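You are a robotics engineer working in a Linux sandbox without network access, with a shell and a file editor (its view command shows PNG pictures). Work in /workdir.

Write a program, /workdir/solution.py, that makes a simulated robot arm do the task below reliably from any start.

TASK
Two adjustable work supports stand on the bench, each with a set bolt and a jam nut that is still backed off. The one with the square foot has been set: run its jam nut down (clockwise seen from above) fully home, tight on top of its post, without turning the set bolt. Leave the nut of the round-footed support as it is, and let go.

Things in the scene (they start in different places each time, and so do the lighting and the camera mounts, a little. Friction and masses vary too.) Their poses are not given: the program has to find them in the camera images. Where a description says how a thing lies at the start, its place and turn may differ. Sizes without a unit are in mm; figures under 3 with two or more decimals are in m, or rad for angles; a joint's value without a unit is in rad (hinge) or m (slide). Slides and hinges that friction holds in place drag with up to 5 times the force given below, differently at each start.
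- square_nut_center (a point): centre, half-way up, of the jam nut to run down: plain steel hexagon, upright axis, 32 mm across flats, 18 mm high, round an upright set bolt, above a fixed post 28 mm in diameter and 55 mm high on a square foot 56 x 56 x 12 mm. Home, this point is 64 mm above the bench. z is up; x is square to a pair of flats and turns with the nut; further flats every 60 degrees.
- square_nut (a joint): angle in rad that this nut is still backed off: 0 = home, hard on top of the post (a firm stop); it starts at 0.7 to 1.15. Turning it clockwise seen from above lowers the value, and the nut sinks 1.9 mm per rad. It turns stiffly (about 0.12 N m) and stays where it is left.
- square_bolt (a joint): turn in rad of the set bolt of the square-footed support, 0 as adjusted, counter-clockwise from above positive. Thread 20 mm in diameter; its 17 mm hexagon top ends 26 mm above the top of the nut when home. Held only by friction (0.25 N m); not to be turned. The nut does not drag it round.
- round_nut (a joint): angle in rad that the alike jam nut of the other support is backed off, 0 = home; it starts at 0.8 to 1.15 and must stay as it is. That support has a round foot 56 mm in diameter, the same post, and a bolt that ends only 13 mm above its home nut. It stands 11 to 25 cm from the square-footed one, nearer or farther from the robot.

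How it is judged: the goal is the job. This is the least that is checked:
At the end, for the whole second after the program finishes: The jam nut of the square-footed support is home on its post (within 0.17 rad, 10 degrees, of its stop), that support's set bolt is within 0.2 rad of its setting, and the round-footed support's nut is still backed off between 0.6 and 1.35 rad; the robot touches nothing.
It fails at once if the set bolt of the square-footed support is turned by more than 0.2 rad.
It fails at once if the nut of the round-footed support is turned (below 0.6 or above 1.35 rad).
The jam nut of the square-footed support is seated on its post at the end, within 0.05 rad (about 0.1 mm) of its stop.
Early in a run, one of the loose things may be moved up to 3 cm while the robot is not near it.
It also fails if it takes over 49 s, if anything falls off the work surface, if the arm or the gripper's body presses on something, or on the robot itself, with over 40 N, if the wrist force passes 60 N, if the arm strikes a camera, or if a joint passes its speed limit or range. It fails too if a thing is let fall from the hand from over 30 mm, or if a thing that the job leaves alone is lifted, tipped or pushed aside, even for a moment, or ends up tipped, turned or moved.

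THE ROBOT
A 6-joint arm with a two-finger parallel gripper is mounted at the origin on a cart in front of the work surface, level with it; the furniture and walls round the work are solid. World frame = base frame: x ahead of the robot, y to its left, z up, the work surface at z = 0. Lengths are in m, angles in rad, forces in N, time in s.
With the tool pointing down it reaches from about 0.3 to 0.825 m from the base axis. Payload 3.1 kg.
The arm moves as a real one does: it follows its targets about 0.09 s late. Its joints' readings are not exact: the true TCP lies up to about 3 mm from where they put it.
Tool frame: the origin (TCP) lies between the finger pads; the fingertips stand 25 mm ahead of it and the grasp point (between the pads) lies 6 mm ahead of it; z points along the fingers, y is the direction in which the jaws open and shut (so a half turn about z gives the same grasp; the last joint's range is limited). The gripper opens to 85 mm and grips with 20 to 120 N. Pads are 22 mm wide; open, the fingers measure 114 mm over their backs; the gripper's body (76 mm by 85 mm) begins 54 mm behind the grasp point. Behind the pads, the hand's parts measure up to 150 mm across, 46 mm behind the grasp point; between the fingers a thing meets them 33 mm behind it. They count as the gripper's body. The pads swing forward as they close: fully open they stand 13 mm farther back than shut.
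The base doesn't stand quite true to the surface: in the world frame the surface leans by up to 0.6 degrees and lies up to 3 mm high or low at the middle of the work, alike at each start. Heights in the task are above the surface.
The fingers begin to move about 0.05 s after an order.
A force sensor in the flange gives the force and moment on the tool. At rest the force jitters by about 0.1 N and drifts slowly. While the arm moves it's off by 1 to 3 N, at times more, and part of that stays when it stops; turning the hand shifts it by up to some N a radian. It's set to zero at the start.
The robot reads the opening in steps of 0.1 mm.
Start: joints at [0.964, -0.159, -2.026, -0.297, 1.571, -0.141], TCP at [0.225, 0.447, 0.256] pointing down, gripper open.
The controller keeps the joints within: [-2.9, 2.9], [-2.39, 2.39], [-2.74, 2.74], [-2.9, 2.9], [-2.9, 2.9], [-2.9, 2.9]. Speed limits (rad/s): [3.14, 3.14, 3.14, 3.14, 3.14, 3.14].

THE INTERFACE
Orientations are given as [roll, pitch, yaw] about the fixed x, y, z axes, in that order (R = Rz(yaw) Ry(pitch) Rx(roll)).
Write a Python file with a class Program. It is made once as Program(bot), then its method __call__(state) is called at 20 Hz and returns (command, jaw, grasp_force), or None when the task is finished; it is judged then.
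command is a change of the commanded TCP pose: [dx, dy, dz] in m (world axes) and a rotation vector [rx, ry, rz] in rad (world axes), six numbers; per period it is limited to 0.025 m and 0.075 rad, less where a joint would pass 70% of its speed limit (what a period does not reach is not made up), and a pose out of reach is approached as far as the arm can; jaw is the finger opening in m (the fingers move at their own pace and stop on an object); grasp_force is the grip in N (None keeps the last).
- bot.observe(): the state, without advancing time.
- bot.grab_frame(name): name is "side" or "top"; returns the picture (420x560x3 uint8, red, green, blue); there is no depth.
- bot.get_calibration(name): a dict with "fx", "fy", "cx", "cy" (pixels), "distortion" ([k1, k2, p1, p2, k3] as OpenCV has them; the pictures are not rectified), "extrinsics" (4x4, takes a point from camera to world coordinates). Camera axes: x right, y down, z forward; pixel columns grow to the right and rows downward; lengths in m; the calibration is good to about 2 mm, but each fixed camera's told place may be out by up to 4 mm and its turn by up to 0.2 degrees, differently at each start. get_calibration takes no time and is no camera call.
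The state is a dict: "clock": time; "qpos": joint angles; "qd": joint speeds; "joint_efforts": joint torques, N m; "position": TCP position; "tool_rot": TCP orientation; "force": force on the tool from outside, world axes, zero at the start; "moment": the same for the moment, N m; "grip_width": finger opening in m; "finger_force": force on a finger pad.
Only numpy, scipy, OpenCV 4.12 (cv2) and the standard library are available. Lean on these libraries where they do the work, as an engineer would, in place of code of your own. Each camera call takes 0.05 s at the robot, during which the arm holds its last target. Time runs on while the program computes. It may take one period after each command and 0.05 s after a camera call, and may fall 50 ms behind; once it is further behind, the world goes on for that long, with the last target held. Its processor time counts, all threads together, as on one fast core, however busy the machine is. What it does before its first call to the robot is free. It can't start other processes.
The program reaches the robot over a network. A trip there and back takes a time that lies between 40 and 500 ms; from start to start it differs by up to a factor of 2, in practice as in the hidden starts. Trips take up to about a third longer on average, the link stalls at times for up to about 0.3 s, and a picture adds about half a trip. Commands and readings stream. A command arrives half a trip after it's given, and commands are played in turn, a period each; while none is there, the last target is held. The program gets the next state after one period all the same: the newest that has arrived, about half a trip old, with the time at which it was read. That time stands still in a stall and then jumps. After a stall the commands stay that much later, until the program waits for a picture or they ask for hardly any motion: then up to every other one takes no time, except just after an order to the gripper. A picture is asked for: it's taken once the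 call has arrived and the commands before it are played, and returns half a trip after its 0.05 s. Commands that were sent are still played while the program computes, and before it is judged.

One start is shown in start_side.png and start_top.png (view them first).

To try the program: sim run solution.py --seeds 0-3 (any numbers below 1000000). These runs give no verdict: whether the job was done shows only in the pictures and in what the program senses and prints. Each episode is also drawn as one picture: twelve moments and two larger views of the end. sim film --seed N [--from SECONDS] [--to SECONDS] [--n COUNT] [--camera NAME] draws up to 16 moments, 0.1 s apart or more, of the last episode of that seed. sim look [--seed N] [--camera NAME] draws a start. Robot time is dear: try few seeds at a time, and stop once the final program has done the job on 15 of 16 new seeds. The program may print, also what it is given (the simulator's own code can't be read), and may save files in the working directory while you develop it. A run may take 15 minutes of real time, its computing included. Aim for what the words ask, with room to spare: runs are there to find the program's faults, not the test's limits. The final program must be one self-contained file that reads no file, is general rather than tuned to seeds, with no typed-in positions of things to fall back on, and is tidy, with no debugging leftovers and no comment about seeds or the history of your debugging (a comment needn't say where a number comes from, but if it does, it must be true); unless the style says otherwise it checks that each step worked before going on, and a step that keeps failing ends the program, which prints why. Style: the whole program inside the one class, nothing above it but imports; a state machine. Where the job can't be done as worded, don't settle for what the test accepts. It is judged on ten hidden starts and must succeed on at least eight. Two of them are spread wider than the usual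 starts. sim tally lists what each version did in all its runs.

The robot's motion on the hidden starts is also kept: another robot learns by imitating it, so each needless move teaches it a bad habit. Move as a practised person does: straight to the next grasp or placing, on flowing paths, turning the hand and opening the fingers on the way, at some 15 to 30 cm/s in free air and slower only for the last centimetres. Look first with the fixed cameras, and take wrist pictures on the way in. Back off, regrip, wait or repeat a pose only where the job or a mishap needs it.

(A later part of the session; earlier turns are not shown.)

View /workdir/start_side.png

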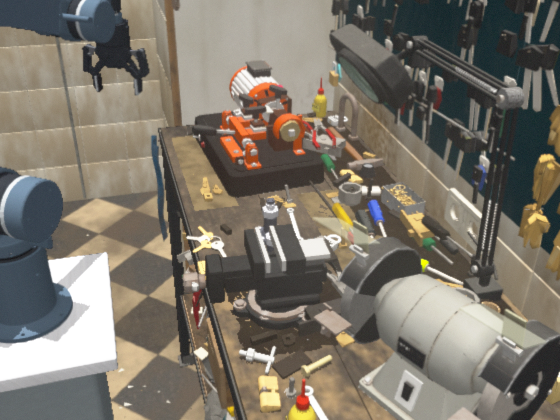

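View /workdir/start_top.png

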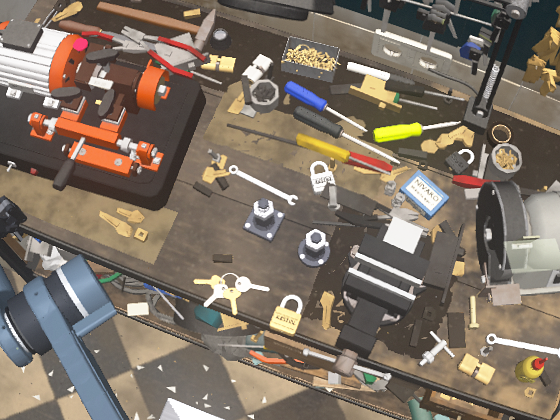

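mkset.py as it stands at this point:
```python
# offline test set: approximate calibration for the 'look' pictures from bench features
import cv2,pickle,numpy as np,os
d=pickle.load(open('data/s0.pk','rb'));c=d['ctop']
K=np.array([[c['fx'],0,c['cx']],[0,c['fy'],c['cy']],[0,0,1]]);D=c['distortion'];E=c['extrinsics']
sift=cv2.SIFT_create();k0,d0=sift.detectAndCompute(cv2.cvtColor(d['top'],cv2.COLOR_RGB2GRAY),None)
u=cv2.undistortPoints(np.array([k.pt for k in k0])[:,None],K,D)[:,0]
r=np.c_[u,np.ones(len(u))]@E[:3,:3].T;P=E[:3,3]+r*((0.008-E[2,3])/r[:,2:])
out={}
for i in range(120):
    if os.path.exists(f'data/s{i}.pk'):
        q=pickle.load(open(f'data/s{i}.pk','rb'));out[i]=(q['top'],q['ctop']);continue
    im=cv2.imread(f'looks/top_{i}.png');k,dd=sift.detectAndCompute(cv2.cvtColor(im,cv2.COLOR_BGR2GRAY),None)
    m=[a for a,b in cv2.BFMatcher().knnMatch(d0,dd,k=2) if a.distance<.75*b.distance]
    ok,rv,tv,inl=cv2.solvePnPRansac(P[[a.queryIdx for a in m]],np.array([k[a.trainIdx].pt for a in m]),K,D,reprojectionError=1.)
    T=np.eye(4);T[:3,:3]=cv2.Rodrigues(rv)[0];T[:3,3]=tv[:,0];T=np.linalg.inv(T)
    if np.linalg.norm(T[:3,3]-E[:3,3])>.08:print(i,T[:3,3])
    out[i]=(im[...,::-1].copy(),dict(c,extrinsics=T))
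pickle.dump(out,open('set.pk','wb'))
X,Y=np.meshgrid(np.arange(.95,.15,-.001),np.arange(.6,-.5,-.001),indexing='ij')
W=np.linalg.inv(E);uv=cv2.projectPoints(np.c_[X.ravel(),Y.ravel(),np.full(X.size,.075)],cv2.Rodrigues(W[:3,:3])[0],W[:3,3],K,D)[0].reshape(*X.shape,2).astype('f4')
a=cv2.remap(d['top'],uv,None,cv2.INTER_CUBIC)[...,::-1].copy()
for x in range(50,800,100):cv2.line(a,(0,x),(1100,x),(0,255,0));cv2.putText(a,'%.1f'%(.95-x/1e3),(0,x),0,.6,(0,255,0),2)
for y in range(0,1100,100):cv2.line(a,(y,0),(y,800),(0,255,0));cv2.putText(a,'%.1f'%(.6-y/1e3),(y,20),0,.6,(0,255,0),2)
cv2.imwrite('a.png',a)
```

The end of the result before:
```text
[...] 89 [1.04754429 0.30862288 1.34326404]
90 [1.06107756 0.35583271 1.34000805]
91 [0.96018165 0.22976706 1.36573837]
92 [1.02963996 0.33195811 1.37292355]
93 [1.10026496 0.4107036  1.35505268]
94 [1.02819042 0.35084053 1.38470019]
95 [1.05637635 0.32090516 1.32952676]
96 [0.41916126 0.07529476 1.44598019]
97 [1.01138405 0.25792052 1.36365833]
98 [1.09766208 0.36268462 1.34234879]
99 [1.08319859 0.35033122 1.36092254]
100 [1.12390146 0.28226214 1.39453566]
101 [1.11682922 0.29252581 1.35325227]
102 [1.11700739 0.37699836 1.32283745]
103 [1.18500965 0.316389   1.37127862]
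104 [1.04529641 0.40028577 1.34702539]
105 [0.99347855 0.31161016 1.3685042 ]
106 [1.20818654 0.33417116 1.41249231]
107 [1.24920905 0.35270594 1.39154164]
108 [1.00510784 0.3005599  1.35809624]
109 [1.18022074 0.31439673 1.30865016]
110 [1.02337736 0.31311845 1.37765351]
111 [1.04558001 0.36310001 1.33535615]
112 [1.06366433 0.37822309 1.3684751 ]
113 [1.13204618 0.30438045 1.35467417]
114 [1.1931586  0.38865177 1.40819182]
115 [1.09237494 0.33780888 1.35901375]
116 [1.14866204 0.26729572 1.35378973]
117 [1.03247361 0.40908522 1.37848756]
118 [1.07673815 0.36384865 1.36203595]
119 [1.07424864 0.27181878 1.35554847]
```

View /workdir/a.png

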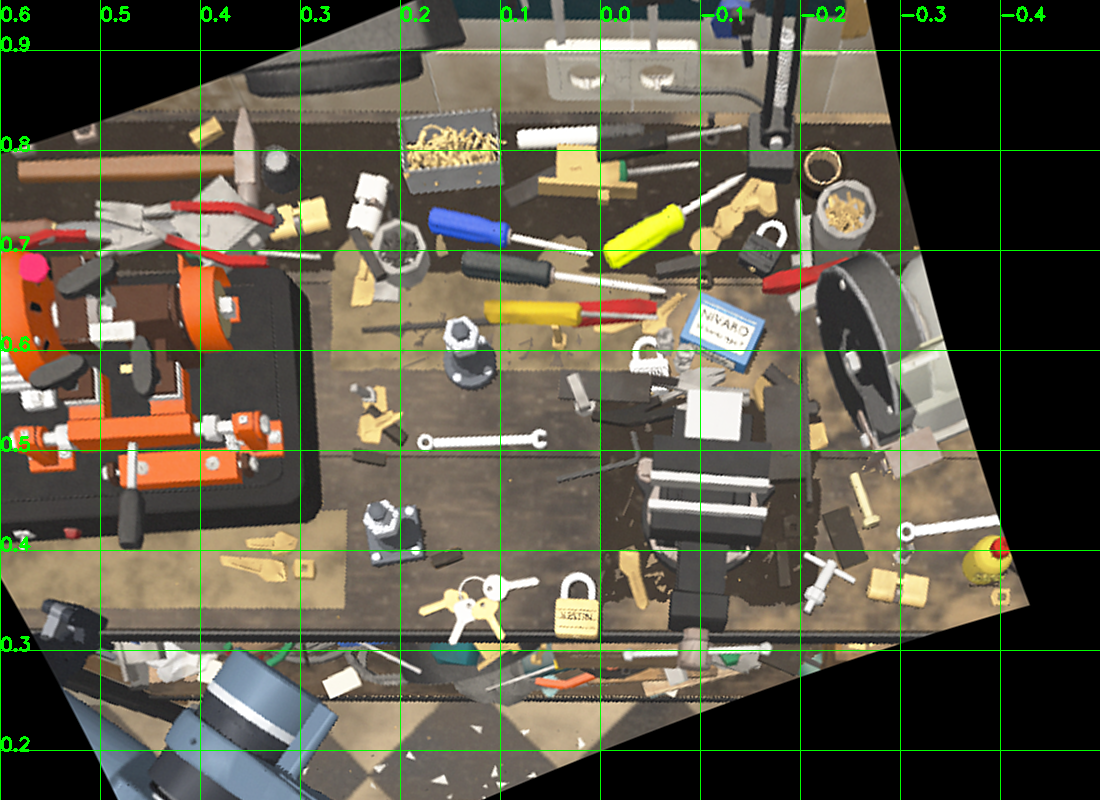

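```bash
cd /workdir; python3 - <<'E'
s=open('mkset.py').read()
a=s.index("    ok,rv,tv,inl");b=s.index("    T=np.eye(4)")
s=s[:a]+'''    from scipy.optimize import least_squares
    W=np.linalg.inv(E);PP=P[[a.queryIdx for a in m]];uv=np.array([k[a.trainIdx].pt for a in m])
    def f(x):
        return np.r_[(cv2.projectPoints(PP-x[3:],x[:3],np.zeros(3),K,D)[0][:,0]-uv).ravel(),np.tile((x[3:]-[.068,-.05,1.312])*30,10)]
    x=np.r_[cv2.Rodrigues(W[:3,:3])[0][:,0],E[:3,3]]
    x=least_squares(f,x,loss='soft_l1').x;x=least_squares(f,x,loss='cauchy',f_scale=.5).x
    rv=x[:3];tv=(-cv2.Rodrigues(rv)[0]@x[3:])[:,None]
'''+s[b:]
open('mkset.py','w').write(s)
E
python3 mkset.py | head
cat > vis.py <<'E'
import cv2
import numpy as np
from scipy import ndimage, optimize


class Program:
    # The supports (m).
    NUT_FLATS = 0.032
    NUT_HEIGHT = 0.018
    NUT_TOP = 0.0748            # top face of a backed-off nut
    HEAD_RADIUS = 0.009         # the bolt's small hexagon, taken as a disc
    SQUARE_BOLT_TOP = 0.099
    ROUND_BOLT_TOP = 0.086

    @staticmethod
    def project(cal, points):
        """Pixels (..., 2) of world points (..., 3)."""
        pose = np.asarray(cal["extrinsics"])
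        local = (points - pose[:3, 3]) @ pose[:3, :3]
        matrix = np.array([[cal["fx"], 0, cal["cx"]], [0, cal["fy"], cal["cy"]], [0, 0, 1]])
        pixels = cv2.projectPoints(local.reshape(-1, 3), np.zeros(3), np.zeros(3), matrix, np.asarray(cal["distortion"]))[0]
        return pixels.reshape(points.shape[:-1] + (2,))

    MAP_ORIGIN = np.array([0.28, -0.25])
    MAP_SIZE = (500, 680)

    def rectify(self, picture, cal):
        """Whiteness in the plane of the nuts' top faces; columns are x and rows y, in mm."""
        pose = np.asarray(cal["extrinsics"])
        matrix = np.array([[cal["fx"], 0, cal["cx"]], [0, cal["fy"], cal["cy"]], [0, 0, 1]])
        corner = np.append(self.MAP_ORIGIN, self.NUT_TOP) - pose[:3, 3]
        rays = pose[:3, :3].T @ np.column_stack([[1e-3, 0, 0], [0, 1e-3, 0], corner])
        maps = cv2.initUndistortRectifyMap(matrix, np.asarray(cal["distortion"]), np.linalg.inv(rays),
                                           np.eye(3), self.MAP_SIZE, cv2.CV_32FC1)
        return cv2.remap(picture.min(axis=2).astype(np.float32), *maps, cv2.INTER_CUBIC)

    def parallax(self, eye, spot, height):
        """Shift on the map (mm) of a point at `height` over the map position `spot`."""
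        away = spot - 1e3 * (eye[:2] - self.MAP_ORIGIN)
        return away * (height - self.NUT_TOP) / (eye[2] - height)

    def candidates(self, plan, eye):
        """Map positions that look most like a bright nut round a dark bolt head."""
        grid = np.stack(np.meshgrid(np.arange(-23, 24), np.arange(-23, 24)), axis=-1)
        match = -1.0
        for height in (self.SQUARE_BOLT_TOP, self.ROUND_BOLT_TOP):
            head = self.parallax(eye, np.array(self.MAP_SIZE) / 2, height)
            ring = ((np.linalg.norm(grid, axis=-1) < 525 * self.NUT_FLATS)
                    & (np.linalg.norm(grid - head, axis=-1) > 1e3 * self.HEAD_RADIUS))
            match = np.maximum(match, cv2.matchTemplate(plan, ring.astype(np.float32), cv2.TM_CCOEFF_NORMED))
        spots = []
        for _ in range(6):
            _, likeness, _, spot = cv2.minMaxLoc(match)
            cv2.circle(match, spot, 25, -1.0, -1)
            spots.append((np.array(spot) + 23.0, likeness))
        return spots

    @staticmethod
    def contrast(plan, points, normals):
        """Fall in brightness across an outline, compressed so that no single stretch dominates."""
        inner, outer = (ndimage.map_coordinates(plan.T, np.moveaxis(points + side * normals, -1, 0), order=1)
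                        for side in (-1.1, 1.1))
        return np.tanh((inner - outer) / (0.4 * (inner + outer) + 20))

    def fit_support(self, plan, eye, spot):
        def unit(a): return np.stack([np.cos(a), np.sin(a)], axis=-1)
        faces = np.repeat(np.arange(6) * np.pi / 3, 9)
        along = np.tile(np.linspace(-8, 8, 9), 6)[:, None]
        def hexagon(p):
            normals = unit(faces + p[2]/16)
            points = p[:2] + 500 * self.NUT_FLATS * normals + along * unit(faces + p[2]/16 + np.pi / 2)
            return -np.maximum(self.contrast(plan, points, normals), 0).mean()
        starts = [np.array([spot[0]+dx, spot[1]+dy, 16*a]) for a in np.arange(6) * np.pi / 18 for dx in (-1.5,0,1.5,3) for dy in (-1,0,1)]
        start = min(starts, key=hexagon)
        fit = optimize.minimize(hexagon, start, method="Nelder-Mead", options=dict(initial_simplex=start + np.vstack([np.zeros(3), np.eye(3)]), xatol=0.05, fatol=1e-3))
        centre = fit.x[:2]
        heights = np.arange(0.076, 0.110, 0.0005)
        normals = unit(np.arange(36) * np.pi / 18)
        heads = centre + self.parallax(eye, centre, heights[:, None])
        dark = np.maximum(-self.contrast(plan, heads[:, None] + 1e3 * self.HEAD_RADIUS * normals, normals),0).mean(axis=1)
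        return dict(c=centre, a=fit.x[2]/16, edge=-fit.fun, h=heights[dark.argmax()], dark=dark.max())
E
cat > tv.py <<'E'
import pickle,time,cv2,numpy as np
from vis import Program
p=Program();S=pickle.load(open('set.pk','rb'));tiles=[];rows=[]
for i,(im,c) in S.items():
    t=time.process_time();plan=p.rectify(im,c);eye=c['extrinsics'][:3,3]
    F=[dict(p.fit_support(plan,eye,s),l=l) for s,l in p.candidates(plan,eye)]
    for f in F:f['s']=f['l']*f['edge']*f['dark']
    F.sort(key=lambda f:-f['s']);a,b=sorted(F[:2],key=lambda f:-f['h'])
    print(i,'%.2f'%(time.process_time()-t),*['| %3.0f %3.0f l%.2f e%.2f d%.2f h%.1f s%.3f'%(*(f['c']+1e3*p.MAP_ORIGIN),f['l'],f['edge'],f['dark'],f['h']*1e3,f['s']) for f in (a,b,F[2])])
    k=3;M=np.array([[k,0,84-k*a['c'][0]],[0,k,84-k*a['c'][1]]]);T=cv2.cvtColor(cv2.warpAffine(plan,M,(168,168)).clip(0,255).astype('u1'),8)
    an=a['a']+np.pi/6+np.arange(6)*np.pi/3
    for x in an:cv2.circle(T,(int(84.5+k*18.5*np.cos(x)),int(84.5+k*18.5*np.sin(x))),2,(0,0,255),-1)
    cv2.putText(T,str(i),(0,14),0,.5,(0,255,0));tiles.append(T)
cv2.imwrite('a.png',np.vstack([np.hstack(tiles[i*12:i*12+12]) for i in range(10)]))
E
python3 tv.py
```

View /workdir/a.png

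```text
0 0.06 | 433 220 l0.78 e0.54 d0.42 h90.5 s0.176 | 617 140 l0.78 e0.58 d0.58 h79.0 s0.260 | 714 -171 l0.56 e0.45 d0.57 h77.0 s0.143
1 0.05 | 460 153 l0.81 e0.62 d0.52 h79.0 s0.262 | 524  97 l0.60 e0.47 d0.67 h77.5 s0.191 | 583 -15 l0.77 e0.52 d0.39 h91.5 s0.157
2 0.05 | 491 189 l0.74 e0.51 d0.41 h91.0 s0.156 | 603 166 l0.81 e0.59 d0.55 h79.5 s0.260 | 715 -172 l0.55 e0.43 d0.57 h76.0 s0.135
3 0.05 | 474 152 l0.83 e0.63 d0.65 h79.5 s0.338 | 715 -172 l0.56 e0.42 d0.62 h76.5 s0.145 | 590 125 l0.70 e0.44 d0.45 h91.0 s0.138
4 0.05 | 438  57 l0.80 e0.66 d0.56 h91.5 s0.295 | 543  86 l0.80 e0.66 d0.60 h79.0 s0.319 | 715 -172 l0.59 e0.48 d0.57 h76.0 s0.159
5 0.05 | 474 186 l0.81 e0.61 d0.49 h92.0 s0.241 | 516  61 l0.82 e0.72 d0.66 h80.0 s0.388 | 714 -172 l0.55 e0.44 d0.57 h77.0 s0.138
6 0.05 | 467  17 l0.76 e0.57 d0.52 h92.0 s0.222 | 623 109 l0.84 e0.68 d0.57 h80.0 s0.327 | 714 -173 l0.57 e0.44 d0.56 h77.0 s0.143
7 0.05 | 558 189 l0.76 e0.51 d0.43 h92.0 s0.167 | 450 232 l0.80 e0.69 d0.65 h79.5 s0.357 | 715 -171 l0.57 e0.46 d0.56 h76.0 s0.147
8 0.05 | 472 140 l0.81 e0.60 d0.46 h92.0 s0.225 | 573 -15 l0.85 e0.69 d0.65 h80.0 s0.384 | 497  47 l0.58 e0.46 d0.66 h78.0 s0.175
9 0.05 | 586  34 l0.76 e0.57 d0.43 h91.0 s0.185 | 521 117 l0.75 e0.68 d0.63 h78.5 s0.322 | 716 -170 l0.56 e0.50 d0.55 h76.0 s0.154
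10 0.05 | 509  87 l0.83 e0.57 d0.54 h79.0 s0.256 | 598 -27 l0.70 e0.43 d0.50 h76.0 s0.152 | 542 194 l0.82 e0.42 d0.35 h91.0 s0.121
11 0.05 | 539  68 l0.74 e0.51 d0.50 h91.5 s0.191 | 530 215 l0.74 e0.54 d0.61 h79.5 s0.244 | 591 -17 l0.72 e0.46 d0.53 h77.0 s0.176
12 0.05 | 486 172 l0.81 e0.58 d0.52 h92.5 s0.244 | 386 263 l0.79 e0.69 d0.69 h81.5 s0.380 | 714 -172 l0.56 e0.48 d0.57 h76.0 s0.150
13 0.05 | 572 119 l0.83 e0.50 d0.43 h92.0 s0.178 | 482 199 l0.81 e0.58 d0.61 h80.0 s0.287 | 363  13 l0.55 e0.43 d0.50 h76.0 s0.120
14 0.05 | 531 176 l0.80 e0.47 d0.50 h92.0 s0.185 | 399 222 l0.82 e0.63 d0.64 h81.0 s0.330 | 655 -200 l0.72 e0.27 d0.19 h109.5 s0.037
15 0.05 | 405 224 l0.74 e0.55 d0.54 h92.0 s0.218 | 629  -5 l0.80 e0.64 d0.58 h79.5 s0.299 | 713 -172 l0.57 e0.44 d0.58 h76.5 s0.145
16 0.05 | 504  90 l0.78 e0.59 d0.51 h91.5 s0.232 | 431  22 l0.74 e0.74 d0.68 h79.0 s0.372 | 714 -172 l0.58 e0.49 d0.58 h76.5 s0.162
17 0.05 | 536 179 l0.80 e0.65 d0.61 h79.0 s0.322 | 596 -27 l0.73 e0.50 d0.54 h78.5 s0.201 | 554  47 l0.62 e0.56 d0.39 h91.5 s0.134
18 0.05 | 622 101 l0.82 e0.56 d0.45 h91.0 s0.210 | 478 179 l0.85 e0.64 d0.61 h80.0 s0.329 | 655 -200 l0.72 e0.26 d0.20 h109.5 s0.036
19 0.05 | 584 102 l0.81 e0.52 d0.50 h91.5 s0.207 | 478 185 l0.83 e0.64 d0.60 h80.0 s0.317 | 656 -200 l0.71 e0.27 d0.21 h109.5 s0.041
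20 0.05 | 513  15 l0.81 e0.45 d0.36 h92.0 s0.129 | 395 226 l0.69 e0.55 d0.49 h80.5 s0.186 | 652 -203 l0.71 e0.22 d0.10 h109.5 s0.016
21 0.05 | 443 227 l0.73 e0.59 d0.39 h92.0 s0.167 | 610 160 l0.83 e0.63 d0.56 h80.0 s0.297 | 716 -172 l0.57 e0.47 d0.50 h76.0 s0.135
22 0.05 | 511 197 l0.70 e0.51 d0.50 h91.5 s0.180 | 535  95 l0.81 e0.67 d0.62 h80.0 s0.333 | 716 -172 l0.56 e0.47 d0.53 h76.0 s0.142
23 0.05 | 520 141 l0.78 e0.52 d0.44 h91.0 s0.180 | 545  49 l0.77 e0.60 d0.55 h79.5 s0.252 | 360  12 l0.55 e0.47 d0.56 h76.0 s0.143
24 0.05 | 506  20 l0.74 e0.71 d0.62 h79.0 s0.323 | 595 -34 l0.69 e0.51 d0.64 h78.0 s0.225 | 715 -172 l0.59 e0.45 d0.60 h76.0 s0.162
25 0.05 | 478 123 l0.82 e0.53 d0.47 h91.5 s0.206 | 557 -14 l0.77 e0.65 d0.55 h79.0 s0.279 | 651 -199 l0.73 e0.29 d0.21 h102.5 s0.043
26 0.05 | 504  32 l0.73 e0.52 d0.42 h92.5 s0.160 | 512 130 l0.85 e0.62 d0.57 h80.5 s0.299 | 656 -199 l0.71 e0.24 d0.17 h106.0 s0.029
27 0.05 | 487  14 l0.78 e0.70 d0.64 h79.0 s0.348 | 603 -188 l0.72 e0.50 d0.64 h76.0 s0.234 | 621 127 l0.80 e0.55 d0.39 h90.5 s0.172
28 0.05 | 463 144 l0.80 e0.54 d0.48 h91.5 s0.208 | 491  38 l0.80 e0.67 d0.68 h79.0 s0.366 | 714 -172 l0.56 e0.46 d0.56 h76.0 s0.146
29 0.05 | 530 146 l0.86 e0.52 d0.46 h92.0 s0.204 | 537  13 l0.80 e0.66 d0.60 h80.0 s0.314 | 656 -200 l0.73 e0.29 d0.22 h109.5 s0.047
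30 0.05 | 563  56 l0.84 e0.63 d0.59 h80.5 s0.314 | 705 -172 l0.56 e0.43 d0.58 h76.5 s0.137 | 534 224 l0.72 e0.39 d0.39 h92.5 s0.107
31 0.05 | 505 152 l0.78 e0.66 d0.62 h78.5 s0.319 | 475  43 l0.58 e0.47 d0.75 h78.0 s0.205 | 587 -35 l0.75 e0.51 d0.38 h91.0 s0.143
32 0.05 | 528 105 l0.80 e0.60 d0.44 h92.0 s0.214 | 466  37 l0.80 e0.69 d0.64 h80.0 s0.359 | 715 -171 l0.58 e0.47 d0.60 h76.0 s0.164
33 0.05 | 546  19 l0.73 e0.54 d0.44 h91.5 s0.175 | 530 220 l0.78 e0.54 d0.51 h80.0 s0.214 | 713 -172 l0.56 e0.49 d0.54 h76.0 s0.147
34 0.05 | 458  75 l0.80 e0.59 d0.46 h91.0 s0.218 | 581 149 l0.80 e0.62 d0.60 h78.5 s0.297 | 716 -172 l0.56 e0.41 d0.56 h76.0 s0.128
35 0.05 | 486  89 l0.70 e0.53 d0.38 h92.0 s0.141 | 558 240 l0.83 e0.56 d0.54 h79.0 s0.251 | 710 -170 l0.56 e0.40 d0.57 h76.5 s0.127
36 0.05 | 573  73 l0.79 e0.64 d0.57 h79.5 s0.287 | 714 -172 l0.55 e0.45 d0.55 h76.0 s0.138 | 536 215 l0.71 e0.47 d0.34 h93.0 s0.113
37 0.05 | 559 105 l0.73 e0.56 d0.48 h92.5 s0.198 | 435  46 l0.76 e0.74 d0.67 h79.5 s0.376 | 715 -171 l0.58 e0.49 d0.59 h76.0 s0.167
38 0.05 | 465 143 l0.77 e0.57 d0.39 h92.0 s0.171 | 568 111 l0.81 e0.65 d0.59 h80.0 s0.312 | 714 -173 l0.54 e0.41 d0.56 h76.0 s0.124
39 0.05 | 522  72 l0.85 e0.56 d0.50 h92.0 s0.239 | 450 144 l0.80 e0.64 d0.66 h80.5 s0.337 | 714 -173 l0.55 e0.45 d0.57 h76.0 s0.140
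40 0.05 | 602  54 l0.77 e0.55 d0.41 h91.0 s0.174 | 477  75 l0.82 e0.69 d0.57 h80.0 s0.323 | 657 -199 l0.72 e0.25 d0.18 h102.0 s0.033
41 0.05 | 552 229 l0.77 e0.46 d0.37 h90.5 s0.133 | 582 128 l0.80 e0.59 d0.61 h80.0 s0.286 | 607 -41 l0.55 e0.25 d0.16 h88.0 s0.022
42 0.05 | 509 185 l0.64 e0.53 d0.44 h91.5 s0.150 | 583  38 l0.80 e0.66 d0.56 h79.5 s0.294 | 714 -172 l0.54 e0.41 d0.52 h76.0 s0.114
43 0.05 | 458  52 l0.80 e0.63 d0.50 h92.5 s0.249 | 598  80 l0.80 e0.63 d0.61 h80.0 s0.305 | 716 -171 l0.56 e0.45 d0.55 h76.0 s0.138
44 0.05 | 599  41 l0.77 e0.66 d0.63 h79.5 s0.318 | 597 -32 l0.71 e0.44 d0.56 h78.0 s0.175 | 459 153 l0.68 e0.43 d0.55 h92.0 s0.161
45 0.05 | 575  43 l0.69 e0.57 d0.49 h79.5 s0.192 | 602 -23 l0.66 e0.42 d0.54 h77.5 s0.149 | 714 -172 l0.56 e0.45 d0.55 h76.5 s0.138
46 0.05 | 482 116 l0.78 e0.59 d0.39 h91.5 s0.182 | 546  40 l0.74 e0.66 d0.58 h80.0 s0.284 | 610 -16 l0.53 e0.35 d0.36 h76.0 s0.067
47 0.05 | 461 226 l0.80 e0.56 d0.52 h92.0 s0.235 | 506 107 l0.82 e0.66 d0.67 h80.0 s0.358 | 603 -38 l0.60 e0.40 d0.60 h77.0 s0.143
48 0.05 | 599 151 l0.81 e0.62 d0.53 h80.0 s0.266 | 715 -171 l0.57 e0.44 d0.58 h76.0 s0.144 | 504 178 l0.67 e0.49 d0.40 h92.0 s0.133
49 0.05 | 496 128 l0.82 e0.50 d0.46 h92.5 s0.186 | 580 151 l0.81 e0.64 d0.66 h80.5 s0.340 | 656 -200 l0.72 e0.25 d0.21 h109.5 s0.039
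50 0.05 | 557 176 l0.77 e0.58 d0.51 h78.5 s0.226 | 716 -172 l0.57 e0.46 d0.56 h76.0 s0.149 | 486  85 l0.65 e0.48 d0.40 h92.0 s0.128
51 0.05 | 608  18 l0.76 e0.56 d0.41 h91.5 s0.173 | 486  69 l0.82 e0.68 d0.62 h79.5 s0.344 | 714 -171 l0.54 e0.43 d0.52 h76.0 s0.119
52 0.05 | 465 148 l0.77 e0.54 d0.53 h80.0 s0.220 | 600 -180 l0.68 e0.55 d0.57 h76.0 s0.212 | 563 141 l0.86 e0.42 d0.46 h91.0 s0.166
53 0.05 | 594 105 l0.77 e0.48 d0.43 h91.0 s0.160 | 433 209 l0.78 e0.62 d0.59 h79.0 s0.291 | 656 -199 l0.69 e0.26 d0.22 h103.0 s0.040
54 0.05 | 482  23 l0.72 e0.57 d0.50 h90.0 s0.205 | 442 204 l0.83 e0.63 d0.57 h79.5 s0.299 | 714 -171 l0.55 e0.37 d0.56 h76.0 s0.114
55 0.05 | 527  77 l0.75 e0.60 d0.43 h90.5 s0.194 | 427 181 l0.75 e0.67 d0.62 h79.0 s0.313 | 597 -28 l0.71 e0.41 d0.58 h78.0 s0.166
56 0.05 | 518  48 l0.70 e0.50 d0.49 h90.5 s0.175 | 541 204 l0.76 e0.53 d0.56 h80.0 s0.227 | 716 -172 l0.56 e0.46 d0.54 h76.0 s0.139
57 0.05 | 399 227 l0.77 e0.56 d0.46 h92.0 s0.200 | 518 105 l0.84 e0.68 d0.63 h80.5 s0.359 | 655 -200 l0.71 e0.28 d0.24 h109.5 s0.046
58 0.05 | 500  55 l0.85 e0.57 d0.47 h91.5 s0.229 | 567 241 l0.86 e0.55 d0.61 h81.0 s0.292 | 594 -39 l0.69 e0.47 d0.53 h76.0 s0.173
59 0.05 | 547  -6 l0.78 e0.60 d0.45 h91.5 s0.207 | 491 162 l0.81 e0.61 d0.57 h80.0 s0.282 | 715 -171 l0.55 e0.45 d0.59 h76.5 s0.146
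60 0.05 | 566 174 l0.76 e0.60 d0.48 h79.5 s0.216 | 715 -172 l0.54 e0.48 d0.56 h76.0 s0.147 | 636  -2 l0.71 e0.45 d0.33 h92.5 s0.106
61 0.05 | 580 225 l0.73 e0.49 d0.47 h92.0 s0.166 | 510 105 l0.80 e0.67 d0.64 h79.0 s0.340 | 600 -31 l0.65 e0.41 d0.60 h77.5 s0.160
62 0.05 | 582  91 l0.87 e0.49 d0.41 h93.0 s0.176 | 507 199 l0.83 e0.64 d0.65 h80.0 s0.348 | 715 -173 l0.56 e0.47 d0.54 h76.0 s0.140
63 0.05 | 582 -15 l0.75 e0.45 d0.41 h90.0 s0.137 | 574 189 l0.84 e0.56 d0.53 h80.0 s0.249 | 585  64 l0.60 e0.39 d0.57 h77.0 s0.133
64 0.05 | 556 147 l0.79 e0.56 d0.46 h92.5 s0.202 | 467  31 l0.76 e0.69 d0.60 h78.5 s0.312 | 715 -173 l0.54 e0.46 d0.58 h76.0 s0.144
65 0.05 | 621 105 l0.81 e0.44 d0.33 h92.5 s0.118 | 426 203 l0.78 e0.58 d0.47 h80.5 s0.211 | 656 -200 l0.70 e0.25 d0.22 h109.5 s0.038
66 0.05 | 488 217 l0.68 e0.54 d0.45 h91.0 s0.164 | 467 102 l0.82 e0.70 d0.63 h79.0 s0.365 | 715 -173 l0.56 e0.47 d0.59 h76.0 s0.157
67 0.05 | 529  13 l0.70 e0.54 d0.45 h90.5 s0.173 | 429  35 l0.74 e0.75 d0.55 h79.5 s0.301 | 716 -173 l0.56 e0.45 d0.57 h76.0 s0.146
68 0.05 | 449 218 l0.75 e0.49 d0.44 h91.0 s0.162 | 623 115 l0.76 e0.62 d0.54 h79.5 s0.255 | 716 -173 l0.55 e0.43 d0.50 h76.0 s0.120
69 0.05 | 451  87 l0.79 e0.56 d0.48 h91.5 s0.212 | 610  63 l0.81 e0.62 d0.58 h79.5 s0.289 | 715 -173 l0.56 e0.48 d0.56 h76.5 s0.151
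70 0.05 | 495 123 l0.85 e0.45 d0.36 h92.0 s0.137 | 558 -19 l0.80 e0.59 d0.51 h81.0 s0.239 | 655 -201 l0.74 e0.25 d0.22 h109.5 s0.041
71 0.05 | 448 127 l0.79 e0.50 d0.45 h92.5 s0.177 | 553 111 l0.81 e0.63 d0.61 h79.0 s0.310 | 360  13 l0.56 e0.43 d0.48 h76.0 s0.114
72 0.05 | 577 121 l0.82 e0.50 d0.44 h91.5 s0.179 | 448 156 l0.83 e0.58 d0.60 h80.5 s0.290 | 594 -16 l0.71 e0.49 d0.52 h76.0 s0.179
73 0.05 | 558  19 l0.72 e0.55 d0.46 h91.5 s0.181 | 431 195 l0.77 e0.64 d0.60 h79.0 s0.295 | 713 -172 l0.56 e0.43 d0.58 h77.0 s0.140
74 0.05 | 542 177 l0.76 e0.42 d0.43 h92.5 s0.137 | 553  78 l0.79 e0.64 d0.56 h81.0 s0.284 | 655 -200 l0.72 e0.27 d0.20 h109.5 s0.039
75 0.05 | 432 195 l0.66 e0.55 d0.55 h92.0 s0.200 | 621 122 l0.77 e0.67 d0.60 h79.0 s0.308 | 714 -171 l0.55 e0.43 d0.55 h76.5 s0.130
76 0.05 | 515 192 l0.74 e0.44 d0.41 h90.5 s0.130 | 589  16 l0.73 e0.56 d0.54 h79.0 s0.220 | 715 -171 l0.57 e0.41 d0.55 h76.0 s0.127
77 0.05 | 498  57 l0.84 e0.58 d0.48 h92.5 s0.231 | 411 215 l0.81 e0.62 d0.62 h80.5 s0.309 | 715 -173 l0.56 e0.44 d0.56 h76.0 s0.139
78 0.05 | 488  82 l0.72 e0.58 d0.51 h91.5 s0.213 | 497 194 l0.80 e0.67 d0.63 h79.5 s0.341 | 715 -172 l0.57 e0.50 d0.58 h76.0 s0.164
79 0.05 | 505  73 l0.85 e0.48 d0.41 h92.0 s0.165 | 577 139 l0.86 e0.55 d0.54 h80.5 s0.256 | 655 -200 l0.73 e0.24 d0.15 h109.5 s0.027
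80 0.05 | 566  33 l0.75 e0.58 d0.50 h93.0 s0.214 | 451 115 l0.82 e0.67 d0.65 h79.5 s0.358 | 713 -172 l0.55 e0.49 d0.55 h76.0 s0.147
81 0.05 | 569 -21 l0.82 e0.58 d0.53 h78.5 s0.253 | 491  58 l0.61 e0.43 d0.67 h78.5 s0.175 | 536 156 l0.75 e0.50 d0.34 h92.0 s0.129
82 0.05 | 492  86 l0.74 e0.56 d0.54 h91.5 s0.225 | 491 182 l0.81 e0.62 d0.66 h78.5 s0.334 | 715 -172 l0.57 e0.42 d0.58 h76.5 s0.138
83 0.05 | 500  84 l0.81 e0.60 d0.45 h91.5 s0.222 | 592  24 l0.78 e0.64 d0.55 h79.0 s0.278 | 715 -172 l0.55 e0.40 d0.56 h76.0 s0.124
84 0.05 | 560 170 l0.77 e0.47 d0.45 h91.5 s0.162 | 583  47 l0.80 e0.68 d0.60 h81.0 s0.328 | 608 -38 l0.55 e0.33 d0.56 h77.0 s0.102
85 0.05 | 523 216 l0.80 e0.55 d0.53 h79.0 s0.235 | 715 -171 l0.57 e0.44 d0.56 h76.0 s0.143 | 604 -37 l0.59 e0.37 d0.59 h78.5 s0.128
86 0.05 | 549  45 l0.78 e0.47 d0.41 h93.0 s0.149 | 591 240 l0.78 e0.46 d0.41 h81.5 s0.146 | 364  22 l0.55 e0.42 d0.54 h76.0 s0.125
87 0.05 | 584  63 l0.82 e0.47 d0.41 h90.5 s0.158 | 510 207 l0.78 e0.56 d0.52 h79.0 s0.228 | 364  12 l0.55 e0.44 d0.55 h76.0 s0.133
88 0.05 | 514  79 l0.68 e0.55 d0.42 h91.5 s0.158 | 507 212 l0.77 e0.60 d0.60 h79.0 s0.277 | 714 -171 l0.56 e0.47 d0.56 h77.0 s0.147
89 0.05 | 586  90 l0.85 e0.50 d0.45 h92.5 s0.194 | 486  62 l0.81 e0.69 d0.63 h80.0 s0.352 | 603 -22 l0.63 e0.41 d0.57 h76.0 s0.147
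90 0.05 | 593 142 l0.81 e0.52 d0.55 h80.5 s0.230 | 596 -28 l0.72 e0.48 d0.52 h76.5 s0.179 | 448 170 l0.80 e0.37 d0.41 h92.5 s0.120
91 0.05 | 461 176 l0.78 e0.60 d0.52 h92.5 s0.244 | 618 139 l0.83 e0.64 d0.68 h80.5 s0.358 | 659 -200 l0.71 e0.27 d0.24 h104.5 s0.046
92 0.05 | 530 227 l0.73 e0.45 d0.37 h92.5 s0.123 | 491 109 l0.78 e0.66 d0.54 h80.0 s0.279 | 715 -172 l0.54 e0.42 d0.53 h76.0 s0.120
93 0.05 | 595  91 l0.83 e0.45 d0.40 h93.0 s0.152 | 498 114 l0.84 e0.65 d0.62 h80.5 s0.336 | 591 -27 l0.62 e0.42 d0.53 h76.0 s0.140
94 0.05 | 516 167 l0.86 e0.53 d0.39 h92.0 s0.182 | 431 186 l0.75 e0.55 d0.57 h79.5 s0.238 | 715 -172 l0.55 e0.47 d0.57 h76.0 s0.147
95 0.05 | 566  87 l0.84 e0.52 d0.44 h92.0 s0.194 | 464 143 l0.80 e0.62 d0.63 h80.0 s0.310 | 713 -171 l0.56 e0.45 d0.58 h76.5 s0.146
96 0.05 | 463 230 l0.69 e0.55 d0.39 h91.0 s0.148 | 558 150 l0.75 e0.64 d0.54 h78.5 s0.257 | 658 -200 l0.71 e0.28 d0.18 h101.5 s0.036
97 0.05 | 558   2 l0.67 e0.56 d0.51 h79.5 s0.190 | 714 -173 l0.56 e0.42 d0.52 h76.0 s0.123 | 579 137 l0.66 e0.40 d0.38 h90.5 s0.100
98 0.05 | 479  87 l0.83 e0.62 d0.55 h92.0 s0.286 | 564 146 l0.84 e0.63 d0.60 h80.0 s0.322 | 715 -172 l0.57 e0.46 d0.55 h76.5 s0.144
99 0.05 | 612  28 l0.70 e0.61 d0.44 h90.5 s0.188 | 477 169 l0.79 e0.69 d0.60 h79.5 s0.328 | 715 -172 l0.57 e0.45 d0.58 h76.0 s0.150
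100 0.05 | 539 195 l0.73 e0.53 d0.41 h92.0 s0.158 | 622 105 l0.76 e0.69 d0.55 h78.5 s0.286 | 712 -172 l0.56 e0.40 d0.54 h78.0 s0.122
101 0.05 | 591 145 l0.73 e0.50 d0.47 h92.0 s0.169 | 511 106 l0.82 e0.66 d0.66 h80.0 s0.360 | 714 -171 l0.56 e0.49 d0.54 h76.5 s0.148
102 0.05 | 469 193 l0.72 e0.53 d0.46 h90.5 s0.176 | 519  96 l0.75 e0.63 d0.51 h78.5 s0.243 | 716 -172 l0.57 e0.39 d0.54 h76.0 s0.119
103 0.05 | 565  37 l0.73 e0.52 d0.51 h92.5 s0.192 | 477 189 l0.81 e0.67 d0.65 h80.0 s0.354 | 715 -173 l0.56 e0.51 d0.56 h76.0 s0.158
104 0.05 | 458 173 l0.78 e0.53 d0.39 h91.0 s0.160 | 508  14 l0.78 e0.69 d0.55 h80.0 s0.294 | 597 -29 l0.69 e0.38 d0.53 h77.5 s0.140
105 0.05 | 546 165 l0.76 e0.59 d0.45 h91.0 s0.200 | 535   4 l0.73 e0.73 d0.59 h78.5 s0.313 | 714 -171 l0.56 e0.42 d0.56 h76.0 s0.134
106 0.05 | 535  29 l0.78 e0.41 d0.40 h95.0 s0.130 | 557 126 l0.72 e0.50 d0.57 h80.5 s0.205 | 655 -200 l0.73 e0.26 d0.18 h109.5 s0.034
107 0.05 | 546 200 l0.72 e0.51 d0.53 h92.0 s0.194 | 544  13 l0.73 e0.70 d0.65 h80.5 s0.328 | 714 -173 l0.56 e0.49 d0.55 h76.0 s0.150
108 0.05 | 497  51 l0.77 e0.64 d0.40 h91.5 s0.199 | 548 125 l0.79 e0.66 d0.59 h79.0 s0.309 | 714 -172 l0.55 e0.47 d0.54 h76.0 s0.139
109 0.05 | 534  62 l0.83 e0.56 d0.50 h91.5 s0.234 | 481 151 l0.83 e0.66 d0.66 h79.5 s0.361 | 713 -171 l0.55 e0.48 d0.55 h76.0 s0.145
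110 0.05 | 539 190 l0.76 e0.53 d0.56 h79.5 s0.227 | 597 -28 l0.74 e0.46 d0.59 h77.0 s0.199 | 555  69 l0.77 e0.48 d0.46 h92.0 s0.169
111 0.05 | 490 153 l0.81 e0.37 d0.42 h93.5 s0.123 | 518  66 l0.74 e0.53 d0.52 h81.5 s0.203 | 366   7 l0.57 e0.48 d0.44 h76.0 s0.121
112 0.05 | 440 186 l0.77 e0.54 d0.49 h91.5 s0.204 | 565 -21 l0.83 e0.66 d0.60 h80.5 s0.327 | 536  69 l0.59 e0.46 d0.67 h77.0 s0.182
113 0.05 | 455 104 l0.82 e0.61 d0.51 h91.0 s0.255 | 565  63 l0.81 e0.66 d0.61 h79.5 s0.325 | 716 -171 l0.58 e0.47 d0.56 h76.5 s0.153
114 0.05 | 536 200 l0.80 e0.60 d0.54 h80.0 s0.261 | 479  59 l0.57 e0.47 d0.66 h77.0 s0.177 | 715 -172 l0.58 e0.47 d0.59 h76.0 s0.162
115 0.05 | 580  -5 l0.80 e0.59 d0.49 h92.5 s0.233 | 559  90 l0.81 e0.65 d0.60 h80.0 s0.320 | 714 -172 l0.57 e0.50 d0.56 h76.0 s0.158
116 0.05 | 388 277 l0.72 e0.56 d0.41 h92.0 s0.167 | 567 194 l0.82 e0.60 d0.58 h80.0 s0.289 | 715 -172 l0.56 e0.45 d0.53 h76.0 s0.135
117 0.05 | 535  61 l0.84 e0.49 d0.44 h93.0 s0.182 | 521 187 l0.77 e0.54 d0.56 h81.0 s0.233 | 598 -44 l0.68 e0.38 d0.61 h77.0 s0.157
118 0.05 | 568  52 l0.78 e0.56 d0.40 h91.0 s0.176 | 503 155 l0.82 e0.63 d0.57 h80.0 s0.295 | 715 -172 l0.57 e0.49 d0.58 h76.0 s0.159
119 0.05 | 499  61 l0.81 e0.60 d0.48 h92.0 s0.231 | 600 156 l0.82 e0.60 d0.62 h80.0 s0.307 | 714 -172 l0.57 e0.45 d0.56 h76.0 s0.143
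```

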